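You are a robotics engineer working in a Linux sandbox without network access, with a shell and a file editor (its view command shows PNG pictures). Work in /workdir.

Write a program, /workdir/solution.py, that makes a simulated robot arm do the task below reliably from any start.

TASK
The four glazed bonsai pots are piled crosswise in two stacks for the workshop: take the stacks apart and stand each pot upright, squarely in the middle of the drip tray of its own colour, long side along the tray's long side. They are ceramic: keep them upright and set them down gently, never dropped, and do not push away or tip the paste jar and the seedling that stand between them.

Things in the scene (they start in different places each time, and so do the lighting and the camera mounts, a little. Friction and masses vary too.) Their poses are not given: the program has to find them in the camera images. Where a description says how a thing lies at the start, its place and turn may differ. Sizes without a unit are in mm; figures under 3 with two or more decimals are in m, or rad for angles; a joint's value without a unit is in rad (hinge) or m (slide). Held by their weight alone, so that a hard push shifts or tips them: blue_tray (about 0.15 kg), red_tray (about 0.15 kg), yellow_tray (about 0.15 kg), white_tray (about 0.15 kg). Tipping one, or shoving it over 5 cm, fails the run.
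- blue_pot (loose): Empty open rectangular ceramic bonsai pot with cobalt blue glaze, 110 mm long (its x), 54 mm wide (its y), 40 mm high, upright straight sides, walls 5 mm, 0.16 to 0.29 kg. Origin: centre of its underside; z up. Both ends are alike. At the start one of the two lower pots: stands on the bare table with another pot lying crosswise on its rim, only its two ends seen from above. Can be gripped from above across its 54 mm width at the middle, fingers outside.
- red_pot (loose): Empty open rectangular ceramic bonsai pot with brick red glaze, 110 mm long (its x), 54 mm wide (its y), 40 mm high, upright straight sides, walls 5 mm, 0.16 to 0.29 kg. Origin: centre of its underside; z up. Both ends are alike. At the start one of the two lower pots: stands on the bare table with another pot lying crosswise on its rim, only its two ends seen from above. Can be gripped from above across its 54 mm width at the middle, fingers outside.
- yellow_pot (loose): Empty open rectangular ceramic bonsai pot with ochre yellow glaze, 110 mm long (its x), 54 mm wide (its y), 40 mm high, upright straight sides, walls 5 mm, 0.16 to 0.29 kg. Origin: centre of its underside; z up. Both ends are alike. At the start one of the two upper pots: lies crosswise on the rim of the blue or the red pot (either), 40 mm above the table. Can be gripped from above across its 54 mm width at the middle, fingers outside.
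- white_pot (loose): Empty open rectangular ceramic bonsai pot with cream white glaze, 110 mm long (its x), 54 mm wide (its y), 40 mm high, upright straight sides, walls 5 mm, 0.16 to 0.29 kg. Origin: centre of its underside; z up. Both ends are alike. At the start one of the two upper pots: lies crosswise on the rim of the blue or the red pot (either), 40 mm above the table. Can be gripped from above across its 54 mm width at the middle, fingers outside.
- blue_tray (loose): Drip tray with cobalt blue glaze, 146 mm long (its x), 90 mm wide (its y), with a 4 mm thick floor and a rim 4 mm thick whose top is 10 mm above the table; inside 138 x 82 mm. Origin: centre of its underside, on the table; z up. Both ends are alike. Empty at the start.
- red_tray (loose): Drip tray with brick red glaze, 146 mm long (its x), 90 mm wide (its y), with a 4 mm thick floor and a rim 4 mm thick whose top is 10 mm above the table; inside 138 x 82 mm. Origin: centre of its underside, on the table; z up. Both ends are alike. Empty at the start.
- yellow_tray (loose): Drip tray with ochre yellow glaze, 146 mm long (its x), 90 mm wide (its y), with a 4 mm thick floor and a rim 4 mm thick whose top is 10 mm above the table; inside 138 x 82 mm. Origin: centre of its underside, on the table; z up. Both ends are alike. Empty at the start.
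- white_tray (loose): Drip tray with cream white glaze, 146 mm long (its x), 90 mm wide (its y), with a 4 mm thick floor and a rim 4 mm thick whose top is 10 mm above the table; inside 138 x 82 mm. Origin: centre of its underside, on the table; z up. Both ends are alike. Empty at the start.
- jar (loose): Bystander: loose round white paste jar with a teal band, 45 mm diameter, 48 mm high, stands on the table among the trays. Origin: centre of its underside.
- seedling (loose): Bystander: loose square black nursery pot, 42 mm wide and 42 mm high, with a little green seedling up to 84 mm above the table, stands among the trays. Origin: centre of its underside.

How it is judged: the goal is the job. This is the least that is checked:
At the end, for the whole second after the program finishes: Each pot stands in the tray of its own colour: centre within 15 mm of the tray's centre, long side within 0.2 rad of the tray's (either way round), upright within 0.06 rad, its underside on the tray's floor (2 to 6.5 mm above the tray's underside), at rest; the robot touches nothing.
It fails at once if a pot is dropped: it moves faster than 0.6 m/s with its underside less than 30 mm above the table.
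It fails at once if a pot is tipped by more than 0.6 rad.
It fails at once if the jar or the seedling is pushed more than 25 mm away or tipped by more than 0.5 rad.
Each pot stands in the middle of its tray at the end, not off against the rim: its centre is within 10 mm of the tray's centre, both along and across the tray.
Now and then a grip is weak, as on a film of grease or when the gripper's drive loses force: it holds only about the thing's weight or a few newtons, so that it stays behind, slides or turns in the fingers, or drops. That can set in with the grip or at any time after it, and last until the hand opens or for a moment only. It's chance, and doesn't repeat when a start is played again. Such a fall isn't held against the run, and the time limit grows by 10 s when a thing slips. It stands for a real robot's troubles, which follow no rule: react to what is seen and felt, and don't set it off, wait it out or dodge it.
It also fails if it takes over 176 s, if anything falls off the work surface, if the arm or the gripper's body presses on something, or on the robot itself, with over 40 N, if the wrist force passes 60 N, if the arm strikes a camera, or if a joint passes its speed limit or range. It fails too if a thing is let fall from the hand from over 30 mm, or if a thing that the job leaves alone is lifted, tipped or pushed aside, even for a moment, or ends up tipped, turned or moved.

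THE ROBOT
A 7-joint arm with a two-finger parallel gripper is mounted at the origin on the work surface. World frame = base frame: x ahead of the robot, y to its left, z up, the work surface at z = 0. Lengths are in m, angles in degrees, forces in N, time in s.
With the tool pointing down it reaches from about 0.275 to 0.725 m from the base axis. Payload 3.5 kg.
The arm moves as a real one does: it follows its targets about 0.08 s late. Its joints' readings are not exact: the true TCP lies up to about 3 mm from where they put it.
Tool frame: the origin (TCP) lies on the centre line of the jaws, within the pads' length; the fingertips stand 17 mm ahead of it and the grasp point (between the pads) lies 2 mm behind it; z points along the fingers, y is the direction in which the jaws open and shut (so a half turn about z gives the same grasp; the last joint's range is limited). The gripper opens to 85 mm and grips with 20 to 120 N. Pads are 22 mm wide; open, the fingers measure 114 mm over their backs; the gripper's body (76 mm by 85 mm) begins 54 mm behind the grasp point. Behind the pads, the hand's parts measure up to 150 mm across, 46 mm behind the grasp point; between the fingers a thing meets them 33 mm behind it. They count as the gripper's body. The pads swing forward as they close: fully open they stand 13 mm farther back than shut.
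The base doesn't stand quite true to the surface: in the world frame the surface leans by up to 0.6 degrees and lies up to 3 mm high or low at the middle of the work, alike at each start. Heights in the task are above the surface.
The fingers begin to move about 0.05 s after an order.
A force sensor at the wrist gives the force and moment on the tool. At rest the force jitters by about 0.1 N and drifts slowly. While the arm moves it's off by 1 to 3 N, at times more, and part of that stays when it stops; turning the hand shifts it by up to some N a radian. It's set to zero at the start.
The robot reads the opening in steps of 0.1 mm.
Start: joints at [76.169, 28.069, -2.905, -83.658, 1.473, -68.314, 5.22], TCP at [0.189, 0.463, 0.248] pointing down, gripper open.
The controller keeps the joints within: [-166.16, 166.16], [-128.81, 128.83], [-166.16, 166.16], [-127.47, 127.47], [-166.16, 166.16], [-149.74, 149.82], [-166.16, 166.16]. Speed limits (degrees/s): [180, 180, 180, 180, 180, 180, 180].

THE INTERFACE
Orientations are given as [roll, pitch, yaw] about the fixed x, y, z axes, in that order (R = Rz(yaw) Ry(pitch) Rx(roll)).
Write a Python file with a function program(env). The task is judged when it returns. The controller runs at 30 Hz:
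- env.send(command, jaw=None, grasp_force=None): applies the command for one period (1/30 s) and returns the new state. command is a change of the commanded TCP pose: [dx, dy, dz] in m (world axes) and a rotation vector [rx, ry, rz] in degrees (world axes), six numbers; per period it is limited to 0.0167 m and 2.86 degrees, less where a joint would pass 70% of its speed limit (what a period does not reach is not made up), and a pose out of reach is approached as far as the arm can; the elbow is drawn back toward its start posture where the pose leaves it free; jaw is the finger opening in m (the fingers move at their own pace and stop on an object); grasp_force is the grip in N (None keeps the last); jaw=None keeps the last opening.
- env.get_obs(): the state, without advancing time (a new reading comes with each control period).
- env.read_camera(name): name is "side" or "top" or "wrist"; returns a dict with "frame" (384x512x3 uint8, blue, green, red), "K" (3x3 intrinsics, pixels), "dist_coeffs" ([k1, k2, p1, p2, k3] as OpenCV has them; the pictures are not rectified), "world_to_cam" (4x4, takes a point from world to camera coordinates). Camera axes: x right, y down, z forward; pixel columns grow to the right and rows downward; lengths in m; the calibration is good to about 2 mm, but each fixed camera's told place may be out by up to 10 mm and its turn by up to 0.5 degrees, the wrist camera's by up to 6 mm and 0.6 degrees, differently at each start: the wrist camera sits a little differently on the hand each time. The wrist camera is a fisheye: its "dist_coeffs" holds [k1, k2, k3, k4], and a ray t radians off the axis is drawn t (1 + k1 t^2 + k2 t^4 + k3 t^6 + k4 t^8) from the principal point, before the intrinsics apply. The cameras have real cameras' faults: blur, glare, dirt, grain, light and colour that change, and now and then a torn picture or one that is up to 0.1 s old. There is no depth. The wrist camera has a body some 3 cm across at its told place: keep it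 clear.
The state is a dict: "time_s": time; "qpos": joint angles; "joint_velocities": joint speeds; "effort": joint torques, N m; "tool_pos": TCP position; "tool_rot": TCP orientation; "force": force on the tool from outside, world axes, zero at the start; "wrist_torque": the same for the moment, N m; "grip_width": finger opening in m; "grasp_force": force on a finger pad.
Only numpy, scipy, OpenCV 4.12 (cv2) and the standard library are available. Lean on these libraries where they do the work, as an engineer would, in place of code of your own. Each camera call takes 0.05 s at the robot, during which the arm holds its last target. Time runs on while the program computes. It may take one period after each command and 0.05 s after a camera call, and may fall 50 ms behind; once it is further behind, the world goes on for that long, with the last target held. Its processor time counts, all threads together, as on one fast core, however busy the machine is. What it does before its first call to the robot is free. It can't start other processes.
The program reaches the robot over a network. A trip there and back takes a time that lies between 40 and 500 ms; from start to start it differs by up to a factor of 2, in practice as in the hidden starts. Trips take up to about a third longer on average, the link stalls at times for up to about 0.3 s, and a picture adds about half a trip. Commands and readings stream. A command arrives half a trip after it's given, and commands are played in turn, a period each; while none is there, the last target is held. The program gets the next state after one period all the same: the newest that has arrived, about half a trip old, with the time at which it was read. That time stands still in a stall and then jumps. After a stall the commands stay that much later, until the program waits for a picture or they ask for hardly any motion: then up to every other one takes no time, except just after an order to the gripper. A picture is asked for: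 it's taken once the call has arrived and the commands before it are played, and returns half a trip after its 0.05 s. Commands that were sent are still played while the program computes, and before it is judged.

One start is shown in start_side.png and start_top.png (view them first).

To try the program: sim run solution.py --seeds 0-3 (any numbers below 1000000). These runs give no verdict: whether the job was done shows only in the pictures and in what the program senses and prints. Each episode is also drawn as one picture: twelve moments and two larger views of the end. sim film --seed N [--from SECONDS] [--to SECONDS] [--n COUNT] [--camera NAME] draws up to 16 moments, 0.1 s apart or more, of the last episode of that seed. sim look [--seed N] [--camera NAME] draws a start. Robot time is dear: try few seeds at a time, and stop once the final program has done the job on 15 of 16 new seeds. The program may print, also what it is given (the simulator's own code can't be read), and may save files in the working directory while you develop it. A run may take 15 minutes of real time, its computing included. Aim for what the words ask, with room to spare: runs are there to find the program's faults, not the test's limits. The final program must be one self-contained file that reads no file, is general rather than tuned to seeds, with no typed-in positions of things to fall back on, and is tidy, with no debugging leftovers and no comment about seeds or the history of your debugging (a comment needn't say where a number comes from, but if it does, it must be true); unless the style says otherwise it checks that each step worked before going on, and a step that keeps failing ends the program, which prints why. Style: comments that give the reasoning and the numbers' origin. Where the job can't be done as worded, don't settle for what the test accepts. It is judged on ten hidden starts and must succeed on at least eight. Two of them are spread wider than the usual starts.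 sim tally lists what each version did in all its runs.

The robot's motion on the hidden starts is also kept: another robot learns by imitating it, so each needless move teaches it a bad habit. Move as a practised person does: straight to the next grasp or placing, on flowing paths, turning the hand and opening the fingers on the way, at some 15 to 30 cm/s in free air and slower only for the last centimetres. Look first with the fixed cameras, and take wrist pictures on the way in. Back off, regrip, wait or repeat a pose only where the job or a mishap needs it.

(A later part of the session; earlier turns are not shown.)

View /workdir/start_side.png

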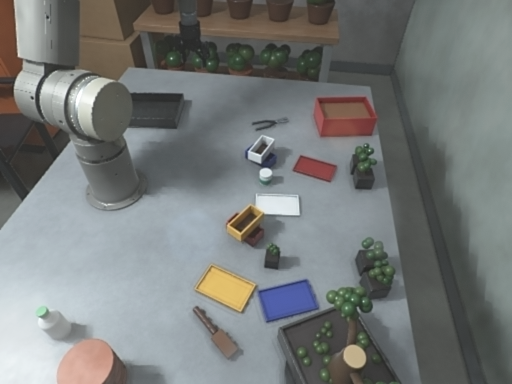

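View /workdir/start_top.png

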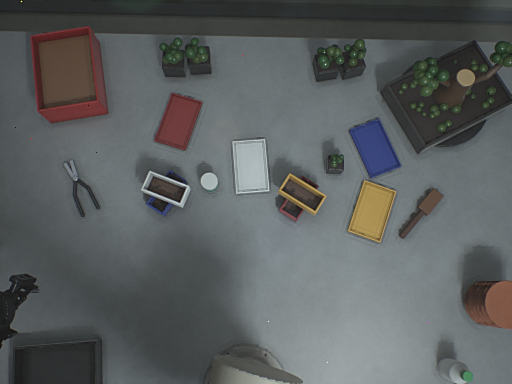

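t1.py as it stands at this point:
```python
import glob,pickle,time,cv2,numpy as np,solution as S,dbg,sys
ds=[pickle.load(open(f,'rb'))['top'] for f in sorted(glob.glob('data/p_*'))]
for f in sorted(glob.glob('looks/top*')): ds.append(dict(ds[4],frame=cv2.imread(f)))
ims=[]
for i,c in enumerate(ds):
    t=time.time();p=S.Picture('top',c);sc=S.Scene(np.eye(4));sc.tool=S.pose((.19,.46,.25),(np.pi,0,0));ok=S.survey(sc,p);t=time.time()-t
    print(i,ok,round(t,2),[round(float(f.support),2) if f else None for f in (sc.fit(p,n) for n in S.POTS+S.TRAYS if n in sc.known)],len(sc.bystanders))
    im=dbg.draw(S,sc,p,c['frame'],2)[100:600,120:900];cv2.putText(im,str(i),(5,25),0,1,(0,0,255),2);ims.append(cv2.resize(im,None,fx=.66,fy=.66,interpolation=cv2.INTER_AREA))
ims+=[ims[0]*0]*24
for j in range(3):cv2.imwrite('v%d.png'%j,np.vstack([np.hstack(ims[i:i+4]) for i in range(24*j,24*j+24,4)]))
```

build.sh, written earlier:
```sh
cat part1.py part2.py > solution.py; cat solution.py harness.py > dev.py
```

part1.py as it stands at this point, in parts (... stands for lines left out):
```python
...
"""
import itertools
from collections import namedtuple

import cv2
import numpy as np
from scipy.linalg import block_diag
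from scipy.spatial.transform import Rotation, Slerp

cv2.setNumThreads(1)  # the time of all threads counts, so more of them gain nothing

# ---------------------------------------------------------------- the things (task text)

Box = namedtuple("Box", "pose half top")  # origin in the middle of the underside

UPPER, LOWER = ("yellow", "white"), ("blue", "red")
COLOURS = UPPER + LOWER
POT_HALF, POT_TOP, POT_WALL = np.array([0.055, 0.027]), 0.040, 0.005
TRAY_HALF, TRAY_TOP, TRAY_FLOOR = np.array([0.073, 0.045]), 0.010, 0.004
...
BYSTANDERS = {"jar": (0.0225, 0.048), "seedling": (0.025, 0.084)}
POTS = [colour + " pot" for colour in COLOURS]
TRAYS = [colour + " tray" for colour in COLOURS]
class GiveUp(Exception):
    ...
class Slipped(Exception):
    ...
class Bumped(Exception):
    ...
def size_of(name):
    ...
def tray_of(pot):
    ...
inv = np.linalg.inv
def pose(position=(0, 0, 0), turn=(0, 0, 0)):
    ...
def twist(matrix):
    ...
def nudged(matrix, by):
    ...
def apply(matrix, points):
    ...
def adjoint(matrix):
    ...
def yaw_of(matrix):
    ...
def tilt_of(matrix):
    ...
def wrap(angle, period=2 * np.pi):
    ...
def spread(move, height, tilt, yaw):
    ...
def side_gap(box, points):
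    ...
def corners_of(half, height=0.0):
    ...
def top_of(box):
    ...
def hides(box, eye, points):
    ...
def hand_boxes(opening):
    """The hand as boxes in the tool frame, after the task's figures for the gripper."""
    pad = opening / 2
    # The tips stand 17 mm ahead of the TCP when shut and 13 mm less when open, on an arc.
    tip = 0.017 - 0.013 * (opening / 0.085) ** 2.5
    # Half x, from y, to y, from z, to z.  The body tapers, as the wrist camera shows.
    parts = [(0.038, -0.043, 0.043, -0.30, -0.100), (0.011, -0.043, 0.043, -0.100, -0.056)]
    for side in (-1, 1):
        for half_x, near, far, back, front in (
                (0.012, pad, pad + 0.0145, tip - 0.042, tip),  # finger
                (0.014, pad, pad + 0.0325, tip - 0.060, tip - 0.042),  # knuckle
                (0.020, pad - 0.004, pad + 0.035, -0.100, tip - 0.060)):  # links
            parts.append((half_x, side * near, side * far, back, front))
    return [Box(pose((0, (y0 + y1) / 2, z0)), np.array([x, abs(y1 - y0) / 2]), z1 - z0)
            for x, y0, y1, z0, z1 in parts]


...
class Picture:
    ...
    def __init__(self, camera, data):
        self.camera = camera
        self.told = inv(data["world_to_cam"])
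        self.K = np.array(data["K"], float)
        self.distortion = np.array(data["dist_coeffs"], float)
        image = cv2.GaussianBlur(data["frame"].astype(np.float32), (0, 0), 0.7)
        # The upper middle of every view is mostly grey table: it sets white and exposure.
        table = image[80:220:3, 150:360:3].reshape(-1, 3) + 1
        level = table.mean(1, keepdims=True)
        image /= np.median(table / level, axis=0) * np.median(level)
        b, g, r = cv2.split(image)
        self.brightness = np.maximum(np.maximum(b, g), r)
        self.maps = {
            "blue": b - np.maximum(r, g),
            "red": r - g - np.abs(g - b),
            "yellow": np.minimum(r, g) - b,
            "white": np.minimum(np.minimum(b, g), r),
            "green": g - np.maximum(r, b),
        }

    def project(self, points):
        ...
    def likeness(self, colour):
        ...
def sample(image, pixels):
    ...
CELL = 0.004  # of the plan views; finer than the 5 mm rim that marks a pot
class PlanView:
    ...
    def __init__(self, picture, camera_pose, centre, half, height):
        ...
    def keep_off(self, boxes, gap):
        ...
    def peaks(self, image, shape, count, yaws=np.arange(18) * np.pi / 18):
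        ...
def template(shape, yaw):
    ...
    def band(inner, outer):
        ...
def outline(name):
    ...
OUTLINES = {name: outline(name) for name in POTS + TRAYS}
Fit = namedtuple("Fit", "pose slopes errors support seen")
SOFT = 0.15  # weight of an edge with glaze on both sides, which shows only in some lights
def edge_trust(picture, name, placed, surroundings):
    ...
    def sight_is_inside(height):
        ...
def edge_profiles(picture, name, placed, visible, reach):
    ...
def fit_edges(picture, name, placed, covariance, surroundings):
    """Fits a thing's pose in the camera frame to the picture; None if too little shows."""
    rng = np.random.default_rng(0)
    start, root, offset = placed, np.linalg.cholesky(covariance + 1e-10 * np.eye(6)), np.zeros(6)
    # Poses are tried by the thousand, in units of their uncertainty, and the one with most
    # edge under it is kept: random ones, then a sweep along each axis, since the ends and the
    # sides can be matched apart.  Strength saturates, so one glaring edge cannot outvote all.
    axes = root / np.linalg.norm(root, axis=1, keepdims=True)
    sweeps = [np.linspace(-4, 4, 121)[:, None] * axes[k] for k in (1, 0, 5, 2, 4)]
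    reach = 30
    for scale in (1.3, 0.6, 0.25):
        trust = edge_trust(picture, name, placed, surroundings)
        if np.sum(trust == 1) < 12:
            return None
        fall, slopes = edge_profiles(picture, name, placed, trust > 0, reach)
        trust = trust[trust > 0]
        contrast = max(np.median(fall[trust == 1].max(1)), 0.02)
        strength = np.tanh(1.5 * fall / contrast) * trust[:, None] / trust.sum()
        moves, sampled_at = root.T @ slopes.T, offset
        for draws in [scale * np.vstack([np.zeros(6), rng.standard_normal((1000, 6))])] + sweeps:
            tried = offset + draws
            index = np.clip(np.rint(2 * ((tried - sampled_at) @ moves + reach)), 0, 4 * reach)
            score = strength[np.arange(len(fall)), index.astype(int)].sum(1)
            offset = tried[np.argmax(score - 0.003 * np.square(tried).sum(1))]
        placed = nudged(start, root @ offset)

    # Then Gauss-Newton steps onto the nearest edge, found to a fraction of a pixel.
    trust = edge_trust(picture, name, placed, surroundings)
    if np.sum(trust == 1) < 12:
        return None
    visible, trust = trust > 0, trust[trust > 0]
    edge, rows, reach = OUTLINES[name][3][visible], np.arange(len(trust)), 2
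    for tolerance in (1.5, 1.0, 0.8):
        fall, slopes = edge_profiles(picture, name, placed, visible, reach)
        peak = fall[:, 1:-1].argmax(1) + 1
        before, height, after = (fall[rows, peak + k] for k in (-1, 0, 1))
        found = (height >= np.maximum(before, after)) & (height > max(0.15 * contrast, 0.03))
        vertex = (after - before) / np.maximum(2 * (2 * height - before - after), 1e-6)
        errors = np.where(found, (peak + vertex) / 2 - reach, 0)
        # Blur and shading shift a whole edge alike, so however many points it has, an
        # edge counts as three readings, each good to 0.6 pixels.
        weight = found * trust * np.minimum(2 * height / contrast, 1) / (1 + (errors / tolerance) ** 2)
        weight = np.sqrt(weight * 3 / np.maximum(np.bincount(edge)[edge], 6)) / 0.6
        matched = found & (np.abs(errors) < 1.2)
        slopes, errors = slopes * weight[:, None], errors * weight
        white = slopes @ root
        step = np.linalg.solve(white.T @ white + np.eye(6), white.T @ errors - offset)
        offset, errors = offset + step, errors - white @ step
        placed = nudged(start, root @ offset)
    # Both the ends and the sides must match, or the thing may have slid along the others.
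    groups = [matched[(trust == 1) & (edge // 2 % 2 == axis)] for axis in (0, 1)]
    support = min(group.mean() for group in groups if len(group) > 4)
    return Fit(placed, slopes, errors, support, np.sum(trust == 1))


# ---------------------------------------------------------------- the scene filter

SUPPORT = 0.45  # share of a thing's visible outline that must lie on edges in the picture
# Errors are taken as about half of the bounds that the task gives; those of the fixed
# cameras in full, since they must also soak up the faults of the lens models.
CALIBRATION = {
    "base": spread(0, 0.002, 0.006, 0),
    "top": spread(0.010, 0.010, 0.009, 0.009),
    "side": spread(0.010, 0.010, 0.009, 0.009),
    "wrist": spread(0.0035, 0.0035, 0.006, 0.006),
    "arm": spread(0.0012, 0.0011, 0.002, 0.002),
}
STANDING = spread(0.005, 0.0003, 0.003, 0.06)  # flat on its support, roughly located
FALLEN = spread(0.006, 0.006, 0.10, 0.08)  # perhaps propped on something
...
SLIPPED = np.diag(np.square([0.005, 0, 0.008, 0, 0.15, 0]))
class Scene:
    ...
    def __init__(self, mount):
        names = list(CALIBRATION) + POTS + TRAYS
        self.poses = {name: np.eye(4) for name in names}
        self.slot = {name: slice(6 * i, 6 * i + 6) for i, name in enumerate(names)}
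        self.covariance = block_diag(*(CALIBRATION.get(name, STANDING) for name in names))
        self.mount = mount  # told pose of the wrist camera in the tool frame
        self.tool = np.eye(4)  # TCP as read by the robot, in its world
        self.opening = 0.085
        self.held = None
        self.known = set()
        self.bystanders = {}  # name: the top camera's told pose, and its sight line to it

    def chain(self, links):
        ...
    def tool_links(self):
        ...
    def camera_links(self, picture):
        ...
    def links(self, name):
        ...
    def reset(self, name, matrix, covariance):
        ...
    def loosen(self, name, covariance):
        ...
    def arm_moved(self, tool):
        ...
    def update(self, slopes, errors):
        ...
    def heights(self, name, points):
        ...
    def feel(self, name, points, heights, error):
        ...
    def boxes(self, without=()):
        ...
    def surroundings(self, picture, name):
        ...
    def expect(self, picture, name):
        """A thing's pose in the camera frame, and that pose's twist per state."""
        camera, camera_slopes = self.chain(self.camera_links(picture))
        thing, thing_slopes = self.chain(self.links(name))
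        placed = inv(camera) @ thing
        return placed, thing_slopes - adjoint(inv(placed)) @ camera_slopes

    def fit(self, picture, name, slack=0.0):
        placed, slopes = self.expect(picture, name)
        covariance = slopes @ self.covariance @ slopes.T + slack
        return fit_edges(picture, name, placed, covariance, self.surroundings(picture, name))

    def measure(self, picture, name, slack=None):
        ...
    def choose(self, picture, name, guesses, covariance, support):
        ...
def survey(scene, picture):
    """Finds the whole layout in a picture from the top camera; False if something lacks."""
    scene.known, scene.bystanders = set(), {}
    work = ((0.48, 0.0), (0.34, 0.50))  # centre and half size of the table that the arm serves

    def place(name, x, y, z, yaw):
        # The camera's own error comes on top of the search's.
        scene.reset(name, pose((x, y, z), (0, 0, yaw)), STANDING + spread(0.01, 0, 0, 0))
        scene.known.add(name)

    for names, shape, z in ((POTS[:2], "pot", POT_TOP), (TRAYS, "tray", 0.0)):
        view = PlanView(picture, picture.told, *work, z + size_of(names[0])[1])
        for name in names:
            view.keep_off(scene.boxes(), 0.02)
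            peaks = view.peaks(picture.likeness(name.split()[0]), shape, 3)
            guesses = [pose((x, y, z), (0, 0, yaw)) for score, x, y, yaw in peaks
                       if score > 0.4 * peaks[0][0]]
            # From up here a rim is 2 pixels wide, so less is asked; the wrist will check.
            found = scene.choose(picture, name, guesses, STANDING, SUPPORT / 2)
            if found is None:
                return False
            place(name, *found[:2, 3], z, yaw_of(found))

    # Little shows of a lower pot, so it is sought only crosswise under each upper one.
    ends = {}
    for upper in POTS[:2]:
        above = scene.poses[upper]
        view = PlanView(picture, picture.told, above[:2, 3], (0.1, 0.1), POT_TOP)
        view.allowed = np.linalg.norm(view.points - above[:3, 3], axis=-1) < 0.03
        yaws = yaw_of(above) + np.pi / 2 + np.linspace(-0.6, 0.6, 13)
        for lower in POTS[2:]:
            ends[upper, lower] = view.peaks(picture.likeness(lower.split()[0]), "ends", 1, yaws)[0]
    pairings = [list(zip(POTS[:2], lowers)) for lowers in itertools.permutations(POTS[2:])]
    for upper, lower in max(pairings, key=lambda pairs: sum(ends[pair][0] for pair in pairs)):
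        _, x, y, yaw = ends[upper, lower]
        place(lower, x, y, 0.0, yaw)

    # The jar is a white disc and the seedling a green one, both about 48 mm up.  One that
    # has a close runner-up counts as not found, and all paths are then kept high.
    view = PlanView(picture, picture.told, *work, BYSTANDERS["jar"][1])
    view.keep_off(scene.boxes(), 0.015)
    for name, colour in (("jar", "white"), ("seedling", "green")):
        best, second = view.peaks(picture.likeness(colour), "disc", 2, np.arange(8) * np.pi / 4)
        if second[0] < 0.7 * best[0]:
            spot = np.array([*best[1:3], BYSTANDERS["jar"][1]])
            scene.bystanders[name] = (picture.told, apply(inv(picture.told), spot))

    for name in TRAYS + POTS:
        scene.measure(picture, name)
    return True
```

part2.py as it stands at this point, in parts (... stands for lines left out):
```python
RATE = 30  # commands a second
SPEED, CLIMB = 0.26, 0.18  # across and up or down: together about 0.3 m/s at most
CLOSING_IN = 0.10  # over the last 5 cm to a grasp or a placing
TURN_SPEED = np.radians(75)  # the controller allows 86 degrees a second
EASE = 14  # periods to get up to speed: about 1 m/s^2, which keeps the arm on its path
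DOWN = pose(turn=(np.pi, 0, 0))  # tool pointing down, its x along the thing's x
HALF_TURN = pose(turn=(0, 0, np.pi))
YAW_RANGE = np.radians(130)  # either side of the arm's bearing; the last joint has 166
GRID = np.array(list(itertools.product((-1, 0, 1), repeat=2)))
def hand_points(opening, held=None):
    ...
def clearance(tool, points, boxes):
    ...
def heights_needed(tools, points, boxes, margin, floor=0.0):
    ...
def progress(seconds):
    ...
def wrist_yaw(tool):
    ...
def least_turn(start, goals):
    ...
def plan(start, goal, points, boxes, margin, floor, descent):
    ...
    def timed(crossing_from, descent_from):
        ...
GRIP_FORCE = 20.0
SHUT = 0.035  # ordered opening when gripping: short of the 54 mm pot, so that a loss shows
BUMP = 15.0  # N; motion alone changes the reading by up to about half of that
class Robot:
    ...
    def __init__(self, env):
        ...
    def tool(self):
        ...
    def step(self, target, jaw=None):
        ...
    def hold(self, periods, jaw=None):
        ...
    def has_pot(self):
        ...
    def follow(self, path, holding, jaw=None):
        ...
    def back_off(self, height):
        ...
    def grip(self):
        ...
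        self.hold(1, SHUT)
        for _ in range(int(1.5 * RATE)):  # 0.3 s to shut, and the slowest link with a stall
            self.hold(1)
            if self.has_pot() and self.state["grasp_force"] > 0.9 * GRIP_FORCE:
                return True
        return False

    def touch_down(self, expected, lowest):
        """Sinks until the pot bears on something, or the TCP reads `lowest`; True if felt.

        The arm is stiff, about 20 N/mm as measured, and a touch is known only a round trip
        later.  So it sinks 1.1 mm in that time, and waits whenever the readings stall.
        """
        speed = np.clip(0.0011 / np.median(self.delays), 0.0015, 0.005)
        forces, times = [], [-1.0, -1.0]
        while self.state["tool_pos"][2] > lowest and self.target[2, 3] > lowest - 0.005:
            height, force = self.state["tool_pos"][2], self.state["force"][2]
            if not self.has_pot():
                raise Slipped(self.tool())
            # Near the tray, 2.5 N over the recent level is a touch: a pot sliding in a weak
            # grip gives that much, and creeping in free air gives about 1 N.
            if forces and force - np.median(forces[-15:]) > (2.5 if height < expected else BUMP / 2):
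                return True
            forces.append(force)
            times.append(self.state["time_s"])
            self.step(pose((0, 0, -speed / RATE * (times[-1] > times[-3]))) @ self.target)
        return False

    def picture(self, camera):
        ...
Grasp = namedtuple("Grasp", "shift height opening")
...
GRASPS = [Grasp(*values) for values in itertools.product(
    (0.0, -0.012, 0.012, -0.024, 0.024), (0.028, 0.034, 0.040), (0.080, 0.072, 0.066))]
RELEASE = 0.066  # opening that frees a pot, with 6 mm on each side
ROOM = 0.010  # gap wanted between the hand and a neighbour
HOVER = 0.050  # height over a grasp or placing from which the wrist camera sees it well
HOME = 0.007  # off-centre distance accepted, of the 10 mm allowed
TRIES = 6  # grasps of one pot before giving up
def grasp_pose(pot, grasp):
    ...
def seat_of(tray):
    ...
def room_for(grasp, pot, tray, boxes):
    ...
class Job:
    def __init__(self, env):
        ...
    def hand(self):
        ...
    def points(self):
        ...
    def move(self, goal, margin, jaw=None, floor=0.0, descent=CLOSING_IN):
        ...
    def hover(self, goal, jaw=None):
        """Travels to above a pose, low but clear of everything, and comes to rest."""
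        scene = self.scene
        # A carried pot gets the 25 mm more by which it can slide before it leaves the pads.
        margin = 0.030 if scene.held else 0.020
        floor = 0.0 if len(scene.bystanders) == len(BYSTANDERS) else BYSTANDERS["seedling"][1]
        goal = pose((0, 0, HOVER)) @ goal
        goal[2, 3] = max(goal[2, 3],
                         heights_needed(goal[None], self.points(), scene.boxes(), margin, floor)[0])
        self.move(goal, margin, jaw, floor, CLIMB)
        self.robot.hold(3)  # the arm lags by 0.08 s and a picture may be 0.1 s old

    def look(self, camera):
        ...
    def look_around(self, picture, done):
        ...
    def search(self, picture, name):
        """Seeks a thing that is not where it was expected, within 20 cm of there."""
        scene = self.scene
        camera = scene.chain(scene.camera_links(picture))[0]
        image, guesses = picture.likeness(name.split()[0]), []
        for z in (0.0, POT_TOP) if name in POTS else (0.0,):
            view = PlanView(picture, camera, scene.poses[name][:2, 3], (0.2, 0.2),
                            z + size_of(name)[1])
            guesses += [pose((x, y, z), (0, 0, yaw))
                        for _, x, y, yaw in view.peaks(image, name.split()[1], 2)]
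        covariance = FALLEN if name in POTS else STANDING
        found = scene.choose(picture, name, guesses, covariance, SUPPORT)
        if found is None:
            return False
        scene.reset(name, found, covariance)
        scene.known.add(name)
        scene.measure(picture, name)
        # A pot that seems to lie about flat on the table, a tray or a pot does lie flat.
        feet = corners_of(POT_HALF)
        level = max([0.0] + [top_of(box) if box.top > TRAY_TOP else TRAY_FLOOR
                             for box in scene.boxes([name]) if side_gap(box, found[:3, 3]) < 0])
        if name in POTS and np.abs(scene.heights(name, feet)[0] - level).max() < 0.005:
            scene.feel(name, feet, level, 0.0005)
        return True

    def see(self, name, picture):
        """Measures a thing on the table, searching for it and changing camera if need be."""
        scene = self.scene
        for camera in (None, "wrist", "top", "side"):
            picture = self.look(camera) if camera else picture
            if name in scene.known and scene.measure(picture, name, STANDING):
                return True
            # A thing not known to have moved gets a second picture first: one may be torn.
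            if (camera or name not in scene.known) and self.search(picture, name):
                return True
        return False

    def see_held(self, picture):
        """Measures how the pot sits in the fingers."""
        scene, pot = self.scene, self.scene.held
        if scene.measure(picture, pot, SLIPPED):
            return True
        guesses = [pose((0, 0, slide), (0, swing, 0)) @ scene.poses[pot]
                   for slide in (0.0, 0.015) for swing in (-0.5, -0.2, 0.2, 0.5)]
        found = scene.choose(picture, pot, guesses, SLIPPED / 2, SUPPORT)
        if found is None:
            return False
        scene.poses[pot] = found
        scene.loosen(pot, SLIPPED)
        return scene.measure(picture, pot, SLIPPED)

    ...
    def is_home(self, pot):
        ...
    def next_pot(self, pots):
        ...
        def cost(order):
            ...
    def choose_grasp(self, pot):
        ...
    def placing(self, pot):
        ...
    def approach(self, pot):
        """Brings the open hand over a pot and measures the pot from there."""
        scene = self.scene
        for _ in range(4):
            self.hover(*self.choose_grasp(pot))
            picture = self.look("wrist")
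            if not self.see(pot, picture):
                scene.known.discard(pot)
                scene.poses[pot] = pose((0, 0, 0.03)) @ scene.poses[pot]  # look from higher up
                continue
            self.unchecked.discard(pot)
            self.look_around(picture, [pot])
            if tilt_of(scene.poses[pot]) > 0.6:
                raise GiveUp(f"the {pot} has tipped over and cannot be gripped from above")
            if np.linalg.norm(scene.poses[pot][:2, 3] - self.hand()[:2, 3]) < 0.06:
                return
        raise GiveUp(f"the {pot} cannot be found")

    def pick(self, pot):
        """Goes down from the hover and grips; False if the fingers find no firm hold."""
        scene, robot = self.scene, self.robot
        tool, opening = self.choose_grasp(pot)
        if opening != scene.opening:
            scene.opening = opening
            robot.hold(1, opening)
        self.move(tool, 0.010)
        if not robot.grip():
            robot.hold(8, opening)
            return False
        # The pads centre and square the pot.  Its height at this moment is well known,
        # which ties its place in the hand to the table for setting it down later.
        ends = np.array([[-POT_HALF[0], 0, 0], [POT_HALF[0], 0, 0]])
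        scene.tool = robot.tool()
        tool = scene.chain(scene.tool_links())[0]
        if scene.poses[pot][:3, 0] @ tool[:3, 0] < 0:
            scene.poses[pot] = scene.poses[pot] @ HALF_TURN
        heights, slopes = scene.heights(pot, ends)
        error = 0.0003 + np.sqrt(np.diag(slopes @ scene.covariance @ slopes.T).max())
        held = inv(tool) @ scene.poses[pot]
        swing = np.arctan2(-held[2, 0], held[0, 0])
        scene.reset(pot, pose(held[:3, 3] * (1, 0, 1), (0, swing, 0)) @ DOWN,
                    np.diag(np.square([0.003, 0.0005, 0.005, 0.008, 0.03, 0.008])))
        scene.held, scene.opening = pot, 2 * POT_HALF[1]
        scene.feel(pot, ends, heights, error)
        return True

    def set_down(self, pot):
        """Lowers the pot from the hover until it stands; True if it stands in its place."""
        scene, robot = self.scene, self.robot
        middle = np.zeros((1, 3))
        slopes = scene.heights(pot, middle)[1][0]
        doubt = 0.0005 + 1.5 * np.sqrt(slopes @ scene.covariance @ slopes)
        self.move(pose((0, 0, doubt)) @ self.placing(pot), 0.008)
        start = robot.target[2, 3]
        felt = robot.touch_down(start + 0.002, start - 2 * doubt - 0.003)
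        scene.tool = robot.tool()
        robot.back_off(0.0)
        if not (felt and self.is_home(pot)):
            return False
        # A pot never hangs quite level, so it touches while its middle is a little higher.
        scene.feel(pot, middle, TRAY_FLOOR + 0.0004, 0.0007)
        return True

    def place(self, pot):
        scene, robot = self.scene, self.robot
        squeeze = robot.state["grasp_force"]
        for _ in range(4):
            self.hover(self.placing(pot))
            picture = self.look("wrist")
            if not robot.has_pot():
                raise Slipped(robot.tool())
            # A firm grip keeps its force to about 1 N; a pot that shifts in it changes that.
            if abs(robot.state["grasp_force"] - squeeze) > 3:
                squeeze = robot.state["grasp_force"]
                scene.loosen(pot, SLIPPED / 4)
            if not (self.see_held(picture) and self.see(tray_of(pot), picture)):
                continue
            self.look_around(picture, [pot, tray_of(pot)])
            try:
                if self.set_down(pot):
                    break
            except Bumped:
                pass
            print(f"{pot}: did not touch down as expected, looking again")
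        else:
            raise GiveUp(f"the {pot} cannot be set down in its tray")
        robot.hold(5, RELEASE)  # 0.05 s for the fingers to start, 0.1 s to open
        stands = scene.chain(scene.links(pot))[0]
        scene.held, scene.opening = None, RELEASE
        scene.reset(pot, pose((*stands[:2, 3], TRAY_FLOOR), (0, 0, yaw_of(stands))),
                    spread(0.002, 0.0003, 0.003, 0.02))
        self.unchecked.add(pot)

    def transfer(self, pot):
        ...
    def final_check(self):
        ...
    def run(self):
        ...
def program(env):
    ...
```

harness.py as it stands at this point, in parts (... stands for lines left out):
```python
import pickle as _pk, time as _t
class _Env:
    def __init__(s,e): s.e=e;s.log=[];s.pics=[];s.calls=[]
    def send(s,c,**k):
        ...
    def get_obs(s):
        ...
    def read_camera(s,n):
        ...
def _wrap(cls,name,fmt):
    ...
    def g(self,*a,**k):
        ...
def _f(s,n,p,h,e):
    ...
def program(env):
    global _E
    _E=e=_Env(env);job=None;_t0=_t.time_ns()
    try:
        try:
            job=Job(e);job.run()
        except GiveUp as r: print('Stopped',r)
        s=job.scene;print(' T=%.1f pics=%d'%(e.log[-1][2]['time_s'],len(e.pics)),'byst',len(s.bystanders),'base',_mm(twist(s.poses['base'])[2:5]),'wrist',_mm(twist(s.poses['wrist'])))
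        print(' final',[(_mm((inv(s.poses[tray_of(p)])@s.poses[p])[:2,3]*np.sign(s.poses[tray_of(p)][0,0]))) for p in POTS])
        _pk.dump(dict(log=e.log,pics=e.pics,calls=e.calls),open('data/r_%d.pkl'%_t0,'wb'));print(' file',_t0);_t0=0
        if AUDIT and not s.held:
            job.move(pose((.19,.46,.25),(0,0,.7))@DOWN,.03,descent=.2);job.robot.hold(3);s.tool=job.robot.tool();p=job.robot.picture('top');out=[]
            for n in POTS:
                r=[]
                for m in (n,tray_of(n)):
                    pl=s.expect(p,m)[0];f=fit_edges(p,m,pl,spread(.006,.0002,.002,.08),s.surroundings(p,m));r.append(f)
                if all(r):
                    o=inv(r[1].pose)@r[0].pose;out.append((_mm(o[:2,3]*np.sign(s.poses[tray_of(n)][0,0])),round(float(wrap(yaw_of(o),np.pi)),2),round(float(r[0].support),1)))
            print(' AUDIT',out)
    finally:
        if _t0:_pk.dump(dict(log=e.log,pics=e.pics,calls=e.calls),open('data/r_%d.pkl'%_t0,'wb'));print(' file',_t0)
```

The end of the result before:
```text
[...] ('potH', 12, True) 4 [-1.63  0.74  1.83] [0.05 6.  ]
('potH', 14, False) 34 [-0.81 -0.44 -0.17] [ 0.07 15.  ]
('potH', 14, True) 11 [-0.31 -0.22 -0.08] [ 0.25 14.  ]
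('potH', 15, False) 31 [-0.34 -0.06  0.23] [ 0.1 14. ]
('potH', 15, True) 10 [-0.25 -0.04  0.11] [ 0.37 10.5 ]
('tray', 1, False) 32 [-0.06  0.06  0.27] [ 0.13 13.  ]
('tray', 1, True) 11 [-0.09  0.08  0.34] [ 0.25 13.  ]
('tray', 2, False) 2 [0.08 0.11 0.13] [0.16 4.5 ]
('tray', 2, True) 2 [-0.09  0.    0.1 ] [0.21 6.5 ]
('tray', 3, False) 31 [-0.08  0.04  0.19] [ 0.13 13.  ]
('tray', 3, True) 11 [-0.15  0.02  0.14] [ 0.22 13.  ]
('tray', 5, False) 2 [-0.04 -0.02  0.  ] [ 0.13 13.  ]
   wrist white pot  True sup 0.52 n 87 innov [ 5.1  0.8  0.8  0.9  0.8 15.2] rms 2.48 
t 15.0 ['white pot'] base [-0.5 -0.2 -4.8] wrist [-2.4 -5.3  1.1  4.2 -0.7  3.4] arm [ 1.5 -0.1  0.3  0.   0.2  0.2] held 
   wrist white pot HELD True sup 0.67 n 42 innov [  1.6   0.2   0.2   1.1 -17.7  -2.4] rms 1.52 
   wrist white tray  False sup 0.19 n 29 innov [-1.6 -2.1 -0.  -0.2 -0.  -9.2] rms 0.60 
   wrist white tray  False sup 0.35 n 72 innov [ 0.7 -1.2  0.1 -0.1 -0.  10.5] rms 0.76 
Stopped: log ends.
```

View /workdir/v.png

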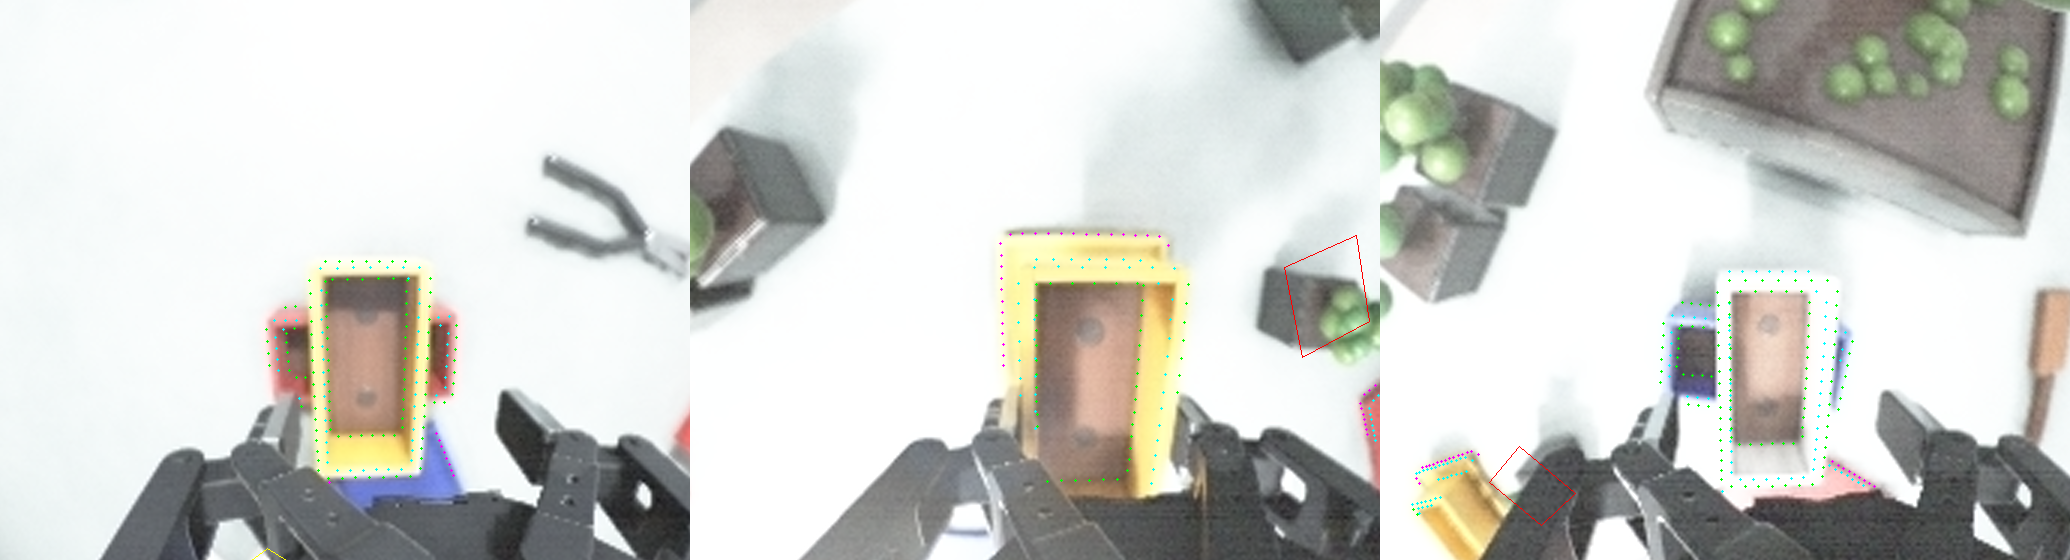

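```bash
cd /workdir; python3 -c "
import pickle,cv2,numpy as np
d=pickle.load(open('data/r_1799220898742456550.pkl','rb'))
P=[p for p in d['pics'] if p['name']=='wrist']
ims=[P[i]['frame'][90:260,170:350] for i in (4,5)]
a=np.hstack(ims);b=np.uint8(np.clip((a.astype(float)-205)*5,0,255))
print(P[4]['frame'][140:165,262].tolist())
cv2.imwrite('v.png',cv2.resize(np.vstack([a,b]),None,fx=4,fy=4,interpolation=cv2.INTER_CUBIC))"
```

View /workdir/v.png

```text
[[255, 255, 254], [255, 255, 254], [255, 255, 254], [255, 255, 254], [254, 254, 253], [254, 254, 253], [254, 254, 253], [254, 254, 253], [254, 254, 253], [254, 254, 252], [254, 254, 251], [253, 253, 250], [248, 248, 244], [231, 231, 226], [217, 218, 212], [235, 236, 231], [255, 255, 252], [255, 255, 254], [255, 255, 254], [255, 255, 255], [255, 255, 255], [255, 255, 255], [255, 255, 255], [255, 255, 255], [255, 255, 255]]
```

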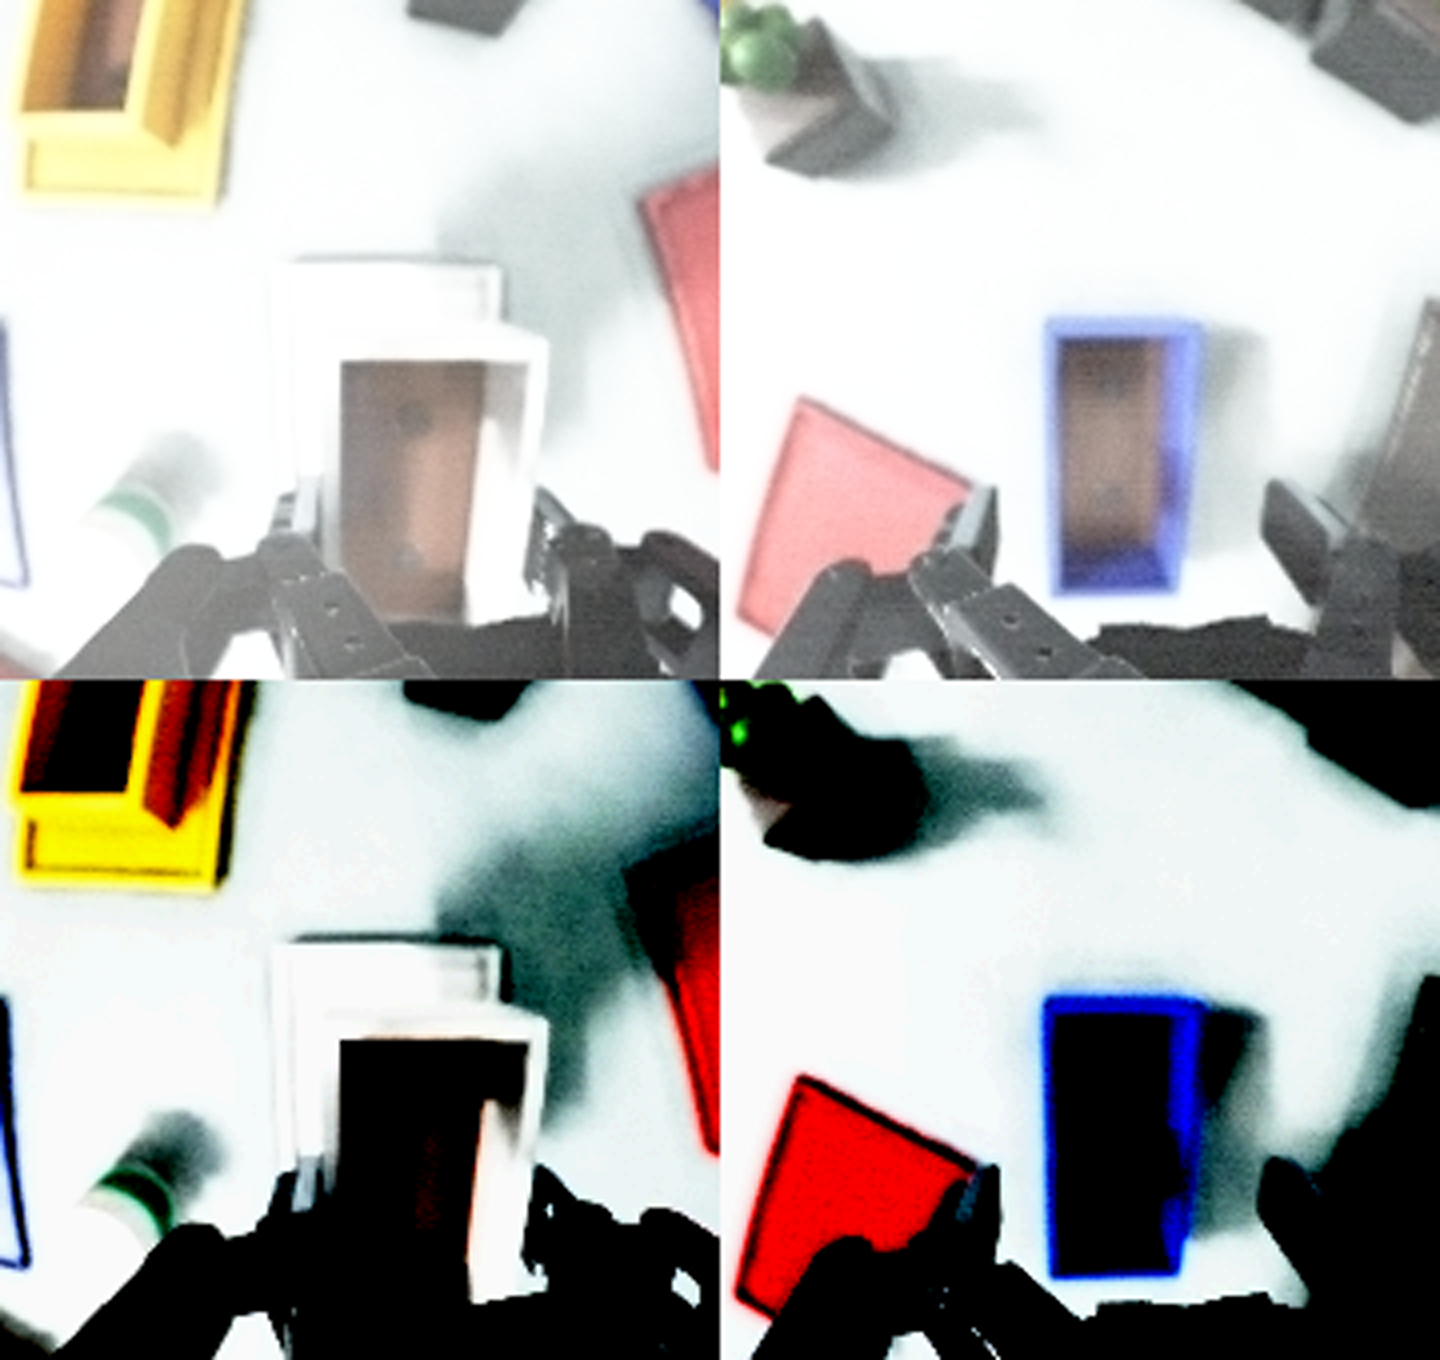

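```bash
cd /workdir; python3 - <<'E'
def rep(a,b):
    global s
    assert s.count(a)==1,a
    s=s.replace(a,b)
s=open('part1.py').read()
rep('''        # The upper middle''','''        # When overexposed, white glaze and table differ only in the last few grey levels
        # below 255, so those are stretched.
        highlights = -0.12 * np.log(1 - np.minimum.reduce(cv2.split(image)) / 258)
        # The upper middle''')
rep('"white": np.minimum(np.minimum(b, g), r),','"white": np.minimum(np.minimum(b, g), r) + highlights,')
rep('''    support = min(group.mean() for group in groups if len(group) > 4)''','''    support = gmean([group.mean() + 1e-6 for group in groups if len(group) > 4])''')
rep("from scipy.spatial.transform import Rotation, Slerp\n","from scipy.spatial.transform import Rotation, Slerp\n")
s=s.replace("gmean([group.mean() + 1e-6 for group in groups if len(group) > 4])","np.sqrt(np.prod([group.mean() if len(group) > 4 else 0.8 for group in groups]))")
rep("    # Both the ends and the sides must match, or the thing may have slid along the others.\n","    # Both the ends and the sides must match, or the thing may have slid along the others.\n    # Where either is out of sight, the fit gets a mark that is neither good nor bad.\n")
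rep("SUPPORT = 0.45","SUPPORT = 0.5")
rep("(0.011, -0.043, 0.043, -0.100","(0.012, -0.043, 0.043, -0.100")
rep('''    def fit(self, picture''','''    def doubt_across(self, name):
        """Standard deviation of a thing's place along the line that the jaws close on."""
        tool, tool_slopes = self.chain(self.tool_links())
        thing, thing_slopes = self.chain([name])
        slopes = (adjoint(inv(tool) @ thing) @ thing_slopes - tool_slopes)[1]
        return np.sqrt(slopes @ self.covariance @ slopes)

    def fit(self, picture''')
open('part1.py','w').write(s)

s=open('part2.py').read()
a=s.index("        for camera in (None,");b=s.index("    def see_held")
s=s[:a]+'''        pictures = [picture]
        for camera in ("wrist", "top", "side", None):  # the wrist again: a picture may be torn
            if name in scene.known:
                if scene.measure(pictures[-1], name, STANDING):
                    return True
            elif self.search(pictures[-1], name):
                return True
            if camera:
                pictures.append(self.look(camera))
        return name in scene.known and any(self.search(picture, name) for picture in pictures[1:])

'''+s[b:]
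rep("guesses, covariance, SUPPORT)\n","guesses, covariance, SUPPORT + 0.1)\n")
rep('''            if not self.see(pot, picture):
''','''            # The fixed cameras alone may leave more doubt than the open fingers allow.
            if not self.see(pot, picture) or scene.doubt_across(pot) > 0.005:
''')
rep('''            if not (self.see_held(picture) and self.see(tray_of(pot), picture)):
                continue
''','''            if not self.see_held(picture):
                continue
            if not self.see(tray_of(pot), picture):
                print(f"{pot}: its tray does not show now, going by earlier pictures")
''')
rep("def touch_down(self, expected, lowest):","def touch_down(self, expected, lowest, settle):")
rep('''and waits whenever the readings stall.
''','''and waits whenever the readings stall.
        A pot that may hang askew is sunk up to `settle` more, to turn level in the pads.
''')
rep("forces, times = [], [-1.0, -1.0]","forces, times, touched = [], [-1.0, -1.0], False")
rep('''            if forces and force - np.median(forces[-15:]) > (2.5 if height < expected else BUMP / 2):
                return True
            forces.append(force)
''','''            load = force - np.median(forces[-15:] or [force])
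            if not touched and load > (2.5 if height < expected else BUMP / 2):
                touched, lowest = True, height - settle
            if touched and (not settle or load > 9):  # turning in the pads takes about 7 N
                break
            if not touched:
                forces.append(force)
''')
rep('''@ self.target)
        return False

    def picture''','''@ self.target)
        return touched

    def picture''')
rep('''        middle = np.zeros((1, 3))
        slopes = scene.heights(pot, middle)[1][0]
        doubt = 0.0005 + 1.5 * np.sqrt(slopes @ scene.covariance @ slopes)
''','''        slopes = scene.heights(pot, ENDS)[1]
        covariance = slopes @ scene.covariance @ slopes.T
        doubt = 0.0005 + 1.5 * np.sqrt(covariance.diagonal().max())
        askew = np.sqrt(covariance.trace() - 2 * covariance[0, 1])  # one end against the other
''')
rep("start - 2 * doubt - 0.003)","start - 2 * doubt - 0.003, askew * (askew > 0.002))")
rep('''scene.feel(pot, middle, TRAY_FLOOR + 0.0004, 0.0007)''','''scene.feel(pot, np.zeros((1, 3)), TRAY_FLOOR + 0.0004, 0.0007)''')
rep('''        ends = np.array([[-POT_HALF[0], 0, 0], [POT_HALF[0], 0, 0]])
''','')
s=s.replace("(pot, ends","(pot, ENDS")
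rep("TRIES = 6","ENDS = np.array([[-POT_HALF[0], 0, 0], [POT_HALF[0], 0, 0]])  # of a pot's underside\nTRIES = 6")
open('part2.py','w').write(s)
E
sh build.sh; cat > all.sh <<'E'
rm -f data/*.txt; ls data/r_*pkl | tail -${1:-12} | xargs -P4 -I{} sh -c 'python3 replay.py $(basename {} .pkl | cut -c3-) > {}.txt 2>&1'; tail -qn1 data/*.txt | sort | uniq -c
cat data/r_*.txt | grep -E "wrist .* sup" | awk '{for(i=1;i<=NF;i++)if($i=="sup")print $(i+1),$0}' | sort -n | head -12;  grep -h TOUCH data/r_*.txt | tr -d 'a-zA-Z[]\n'
E
OMP_NUM_THREADS=1 sh all.sh; python3 t1.py | awk '$2=="False" || /0\.[0-5]/ || $NF!=2' | cut -c1-90
```

```text
     12 All four pots stand in their trays.
0.39    wrist white pot  False sup 0.39 n 51 innov [-3.6  7.1  0.4  0.8  0.7  9.6] rms 1.71 
0.52    wrist red pot  True sup 0.52 n 41 innov [ 0.4 -0.7  0.2 -0.   0.9  4.7] rms 1.51 
0.53    wrist yellow pot  True sup 0.53 n 20 innov [ 0.5  1.3 -0.2  0.7  0.4 14.3] rms 1.40 
0.60    wrist blue pot  True sup 0.60 n 73 innov [ 1.4 -0.6 -0.8  2.2  2.2  9.3] rms 3.37 
0.63    wrist yellow pot  True sup 0.63 n 56 innov [ 4.2  2.  -0.1  0.4 -0.1  1.3] rms 3.11 
0.63    wrist yellow pot HELD True sup 0.63 n 41 innov [-1.3 -0.2  0.2  0.5 14.7  0.3] rms 1.41 
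0.65    wrist red pot HELD True sup 0.65 n 42 innov [ 0.1  0.   0.2 -2.4 22.3  3. ] rms 2.06 
0.65    wrist red pot HELD True sup 0.65 n 43 innov [  2.3   0.    1.4  -1.5 -29.1  -2.6] rms 1.65 
0.66    wrist red pot  True sup 0.66 n 89 innov [ 0.6 -0.  -0.5  2.3  0.4 -2.1] rms 2.89 
0.67    wrist red pot  True sup 0.67 n 48 innov [ 0.3 -1.2  0.1 -0.2  1.  -5.3] rms 2.13 
0.68    wrist blue pot  True sup 0.68 n 42 innov [  2.9   1.5  -0.3   0.1   1.  -20. ] rms 2.07 
0.68    wrist red pot  True sup 0.68 n 48 innov [ 0.3 -0.3  0.1 -0.  -0.1 -6.1] rms 2.19 
   4.1   3.4   4.5   4.7   8.1   4.5   4.3   4.   5.   4.8   3.1   3.3   4.4   3.7   4.2   2.8   2.3   4.8   6.5   3.5   8.   2.9   2.1   3.4   5.2   5.7   5.   4.6   7.6   2.8   2.4   4.4   7.3   5.4   4.8   4.5   5.1   1.7   3.6   5.   5.6   4.4   5.8   4.6   4.1   4.4   2.6   3.813 True 1.13 [0.75, 0.82, 0.56, 0.82, 1.0, 1.0, 1.0, 1.0] 2
22 True 0.84 [0.87, 0.76, 0.88, 0.87, 1.0, 1.0, 1.0, 1.0] 1
46 True 0.86 [1.0, 0.91, 0.95, 0.68, 1.0, 1.0, 1.0, 1.0] 1
58 True 0.87 [1.0, 0.87, 0.85, 0.95, 1.0, 1.0, 1.0, 1.0] 1
```

```bash
cd /workdir; python3 - <<'E'
def rep(a,b):
    global s
    assert s.count(a)==1,a
    s=s.replace(a,b)
s=open('part1.py').read()
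rep('''One that
    # has a close runner-up counts as not found, and all paths are then kept high.''','''If either
    # has a close runner-up, it may really stand anywhere, and all paths are kept high.''')
rep('''        if second[0] < 0.7 * best[0]:
            spot = np.array([*best[1:3], BYSTANDERS["jar"][1]])
            scene.bystanders[name] = (picture.told, apply(inv(picture.told), spot))
''','''        spot = np.array([*best[1:3], BYSTANDERS["jar"][1]])
        scene.bystanders[name] = (picture.told, apply(inv(picture.told), spot))
        if second[0] > 0.7 * best[0]:
            scene.unlocated_top = max(scene.unlocated_top, BYSTANDERS[name][1])
''')
rep("and its sight line to it\n","and its sight line to it\n        self.unlocated_top = 0.0  # height of the tallest thing whose place is in doubt\n")
open('part1.py','w').write(s)
s=open('part2.py').read()
rep('''        floor = 0.0 if len(scene.bystanders) == len(BYSTANDERS) else BYSTANDERS["seedling"][1]
''','''        floor = scene.unlocated_top
''')
open('part2.py','w').write(s)
E
sed -i "s/'byst',len(s.bystanders)/'unloc',s.unlocated_top/" harness.py
cat > inject.py <<'E'

_done=set();_rng=np.random.default_rng(_t.time_ns()%1000)
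_place=Job.place;_pick=Job.pick;_cg=Job.choose_grasp
_mode={}
def _cgi(j,pot):
    t,o=_cg(j,pot)
    if _mode.get(pot)=='tilt':t=t@pose((0,0,-_mode['dz']),(0,_mode['a'],0))
    return t,o
Job.choose_grasp=_cgi
def _pk2(j,pot):
    if pot not in _done and len(_done)==1:
        _done.add(pot);_mode.update({pot:'tilt','a':_rng.choice([-1,1])*_rng.uniform(.15,.4),'dz':_rng.uniform(.003,.012)});print(' INJECT tilt',_mode)
        r=_pick(j,pot);_mode.clear();print('  true',_mm(twist(j.scene.poses[pot]@DOWN)[[0,2,4]]));j.scene.poses[pot]=pose((0,0,.028))@DOWN;return r
    return _pick(j,pot)
Job.pick=_pk2
def _pl(j,pot):
    if pot in _done:return _place(j,pot)
    _done.add(pot);s=j.scene;bx=s.boxes(TRAYS)
    onpot=len(_done)==3
    for _ in range(200):
        base=s.poses[[p for p in POTS if p!=pot and j.is_home(p)][0]] if onpot else s.poses[tray_of(pot)]
        g=base@pose((*_rng.uniform(-1,1,2)*((.015,.008) if onpot else (.04,.04)),.043 if onpot else .013),(0,0,_rng.uniform(-1,1)))@inv(s.poses[pot])
        g=least_turn(j.hand(),[g,g@HALF_TURN])
        if np.hypot(*g[:2,3])<.71 and clearance(g,hand_points(.08,s.poses[pot]),s.boxes(TRAYS+POTS) if onpot else bx)>.015:break
    print(' INJECT drop',pot,onpot,_mm((inv(base)@g)[:2,3]))
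    j.hover(g);j.move(g,.01);j.robot.hold(10,.08);s.opening=.08;j.move(pose((0,0,.07))@g,0)
    raise Slipped(pose((*_rng.uniform(-.03,.03,2),0))@j.robot.tool())
Job.place=_pl
E
sh build.sh; cat dev.py inject.py > dev2.py; sim run dev2.py --seeds 110-113 | grep -v -E "printed"
```

```text
seed 110: ran (72.25 s, 1.63 s of it while the program computed)
  peaks (forces smoothed over 0.04 s; joint_speed as a share of its limit): {'wrist_N': 11.11, 'joint_speed': 0.72}
     INJECT drop yellow pot False [30.8, 9.5]
    yellow pot: slipped out of the fingers
    yellow pot: did not touch down as expected, looking again
     yellow pot t=24.9 touch z=[-0.7] sd=[1.3] held=[0.2, 25.7, -3.1]
     INJECT tilt {'white pot': 'tilt', 'a': np.float64(-0.36909493925641024), 'dz': 0.0030633898224642075}
      true [11.6, 38.6, 177.7]
     white pot t=33.8 touch z=[3.8] sd=[1.4] held=[10.7, 38.4, 164.6]
     INJECT drop blue pot True [-6.5, 3.7]
    blue pot: slipped out of the fingers
     blue pot t=49.0 touch z=[4.2] sd=[1.4] held=[0.4, 31.5, 9.7]
     INJECT drop red pot False [-2.6, 22.0]
    red pot: slipped out of the fingers
     red pot t=66.9 touch z=[4.0] sd=[3.0] held=[-2.6, 28.5, 17.3]
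    All four pots stand in their trays.
     T=67.9 pics=17 unloc 0.0 base [-1.8, -2.3, -3.0] wrist [-0.8, -3.9, 2.2, 0.8, -0.6, 1.9]
     final [[1.7, 0.8], [0.8, 1.6], [0.9, 0.9], [3.0, 5.1]]
     file 1799221509080566233
     AUDIT [([1.2, 1.4], -0.0, 1.0), ([1.6, -0.4], -0.01, 0.6), ([1.0, 1.0], -0.0, 0.7), ([5.0, 6.5], -0.01, 0.9)]
seed 111: ran (69.53 s, 2.0 s of it while the program computed)
  peaks (forces smoothed over 0.04 s; joint_speed as a share of its limit): {'wrist_N': 17.57, 'joint_speed': 0.6}
     INJECT drop yellow pot False [15.7, -19.3]
    yellow pot: slipped out of the fingers
     yellow pot t=18.5 touch z=[8.9] sd=[1.7] held=[-0.1, 23.8, -31.2]
     INJECT tilt {'blue pot': 'tilt', 'a': np.float64(0.248978318350575), 'dz': 0.010225497748256481}
      true [-10.9, 38.1, -251.2]
     blue pot t=29.6 touch z=[5.9] sd=[2.7] held=[-3.8, 40.1, -48.8]
     INJECT drop white pot True [-8.5, 3.7]
    white pot: slipped out of the fingers
     white pot t=45.7 touch z=[5.1] sd=[1.1] held=[-0.0, 27.6, -0.0]
     INJECT drop red pot False [-27.5, -13.1]
    red pot: slipped out of the fingers
     red pot t=63.3 touch z=[3.5] sd=[1.6] held=[0.5, 28.7, -7.8]
    All four pots stand in their trays.
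     T=64.3 pics=16 unloc 0.0 base [-1.4, -3.3, -1.2] wrist [-1.6, -0.8, 0.4, 1.2, -0.6, 10.4]
     final [[2.0, -2.4], [2.0, -0.8], [3.5, -0.9], [1.0, 0.2]]
     file 1799221509198006377
     AUDIT [([3.3, -0.8], -0.01, 1.0), ([2.6, -0.7], 0.0, 1.0), ([3.7, -0.8], -0.0, 0.7), ([2.8, 0.9], 0.0, 1.0)]
seed 112: ran (64.88 s, 1.87 s of it while the program computed)
  peaks (forces smoothed over 0.04 s; joint_speed as a share of its limit): {'wrist_N': 12.98, 'joint_speed': 0.53}
     INJECT drop white pot False [10.8, -15.3]
    white pot: slipped out of the fingers
     white pot t=16.1 touch z=[4.8] sd=[1.6] held=[-3.5, 29.1, 0.6]
     INJECT tilt {'yellow pot': 'tilt', 'a': np.float64(0.3291530249255662), 'dz': 0.011460332727032192}
      true [-14.0, 37.4, -329.2]
     yellow pot t=28.3 touch z=[0.1] sd=[3.0] held=[-8.2, 42.7, -241.4]
     INJECT drop red pot True [-12.5, 5.2]
    red pot: slipped out of the fingers
     red pot t=43.1 touch z=[3.7] sd=[0.9] held=[0.4, 27.8, -1.0]
     INJECT drop blue pot False [-7.8, 4.8]
    blue pot: slipped out of the fingers
     blue pot t=57.9 touch z=[1.9] sd=[1.4] held=[-0.4, 29.5, -8.7]
    All four pots stand in their trays.
     T=58.9 pics=16 unloc 0.0 base [-0.9, -2.3, -1.1] wrist [-3.8, -0.2, 1.3, 2.1, -0.4, 10.0]
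     final [[-0.8, 1.2], [0.4, 1.2], [0.3, -1.1], [-0.4, -0.2]]
     file 1799221509193788016
     AUDIT [([-0.6, 2.6], -0.0, 1.0), ([-6.6, -0.0], -0.01, 0.5), ([1.4, 0.2], -0.0, 1.0), ([1.1, 1.2], -0.01, 1.0)]
seed 113: ran (68.02 s, 1.87 s of it while the program computed)
  peaks (forces smoothed over 0.04 s; joint_speed as a share of its limit): {'wrist_N': 25.41, 'joint_speed': 0.41}
     INJECT drop yellow pot False [-7.6, 12.0]
    yellow pot: slipped out of the fingers
     yellow pot t=17.2 touch z=[1.8] sd=[1.0] held=[1.5, 26.5, 4.3]
     INJECT tilt {'white pot': 'tilt', 'a': np.float64(-0.25371793830393596), 'dz': 0.004877729287366377}
      true [8.7, 31.2, 255.0]
     white pot t=25.8 touch z=[5.1] sd=[1.9] held=[15.0, 29.8, 26.6]
     INJECT drop blue pot True [13.1, -5.1]
    blue pot: slipped out of the fingers
     blue pot t=40.3 touch z=[4.4] sd=[1.0] held=[1.1, 27.3, 0.3]
     INJECT drop red pot False [3.8, 33.1]
    red pot: slipped out of the fingers
     red pot t=56.0 touch z=[5.2] sd=[1.4] held=[0.9, 29.0, -7.5]
     white pot t=63.1 touch z=[3.5] sd=[1.0] held=[0.2, 28.7, -4.6]
    All four pots stand in their trays.
     T=64.0 pics=17 unloc 0.0 base [-1.7, -1.8, -7.7] wrist [0.8, 1.9, 4.5, -2.2, -11.3, -1.5]
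     final [[1.1, 1.0], [-0.2, -0.2], [0.5, -0.3], [3.1, -0.6]]
     file 1799221509227479269
     AUDIT [([1.4, -1.5], -0.01, 0.8), ([1.3, 1.2], 0.0, 0.8), ([1.7, -0.3], 0.0, 1.0), ([1.3, -0.7], 0.01, 1.0)]
seed 110 drawn, picture: /workdir/pics/film_26_110.png
seed 111 drawn, picture: /workdir/pics/film_26_111.png
seed 112 drawn, picture: /workdir/pics/film_26_112.png
seed 113 drawn, picture: /workdir/pics/film_26_113.png
4 run
```

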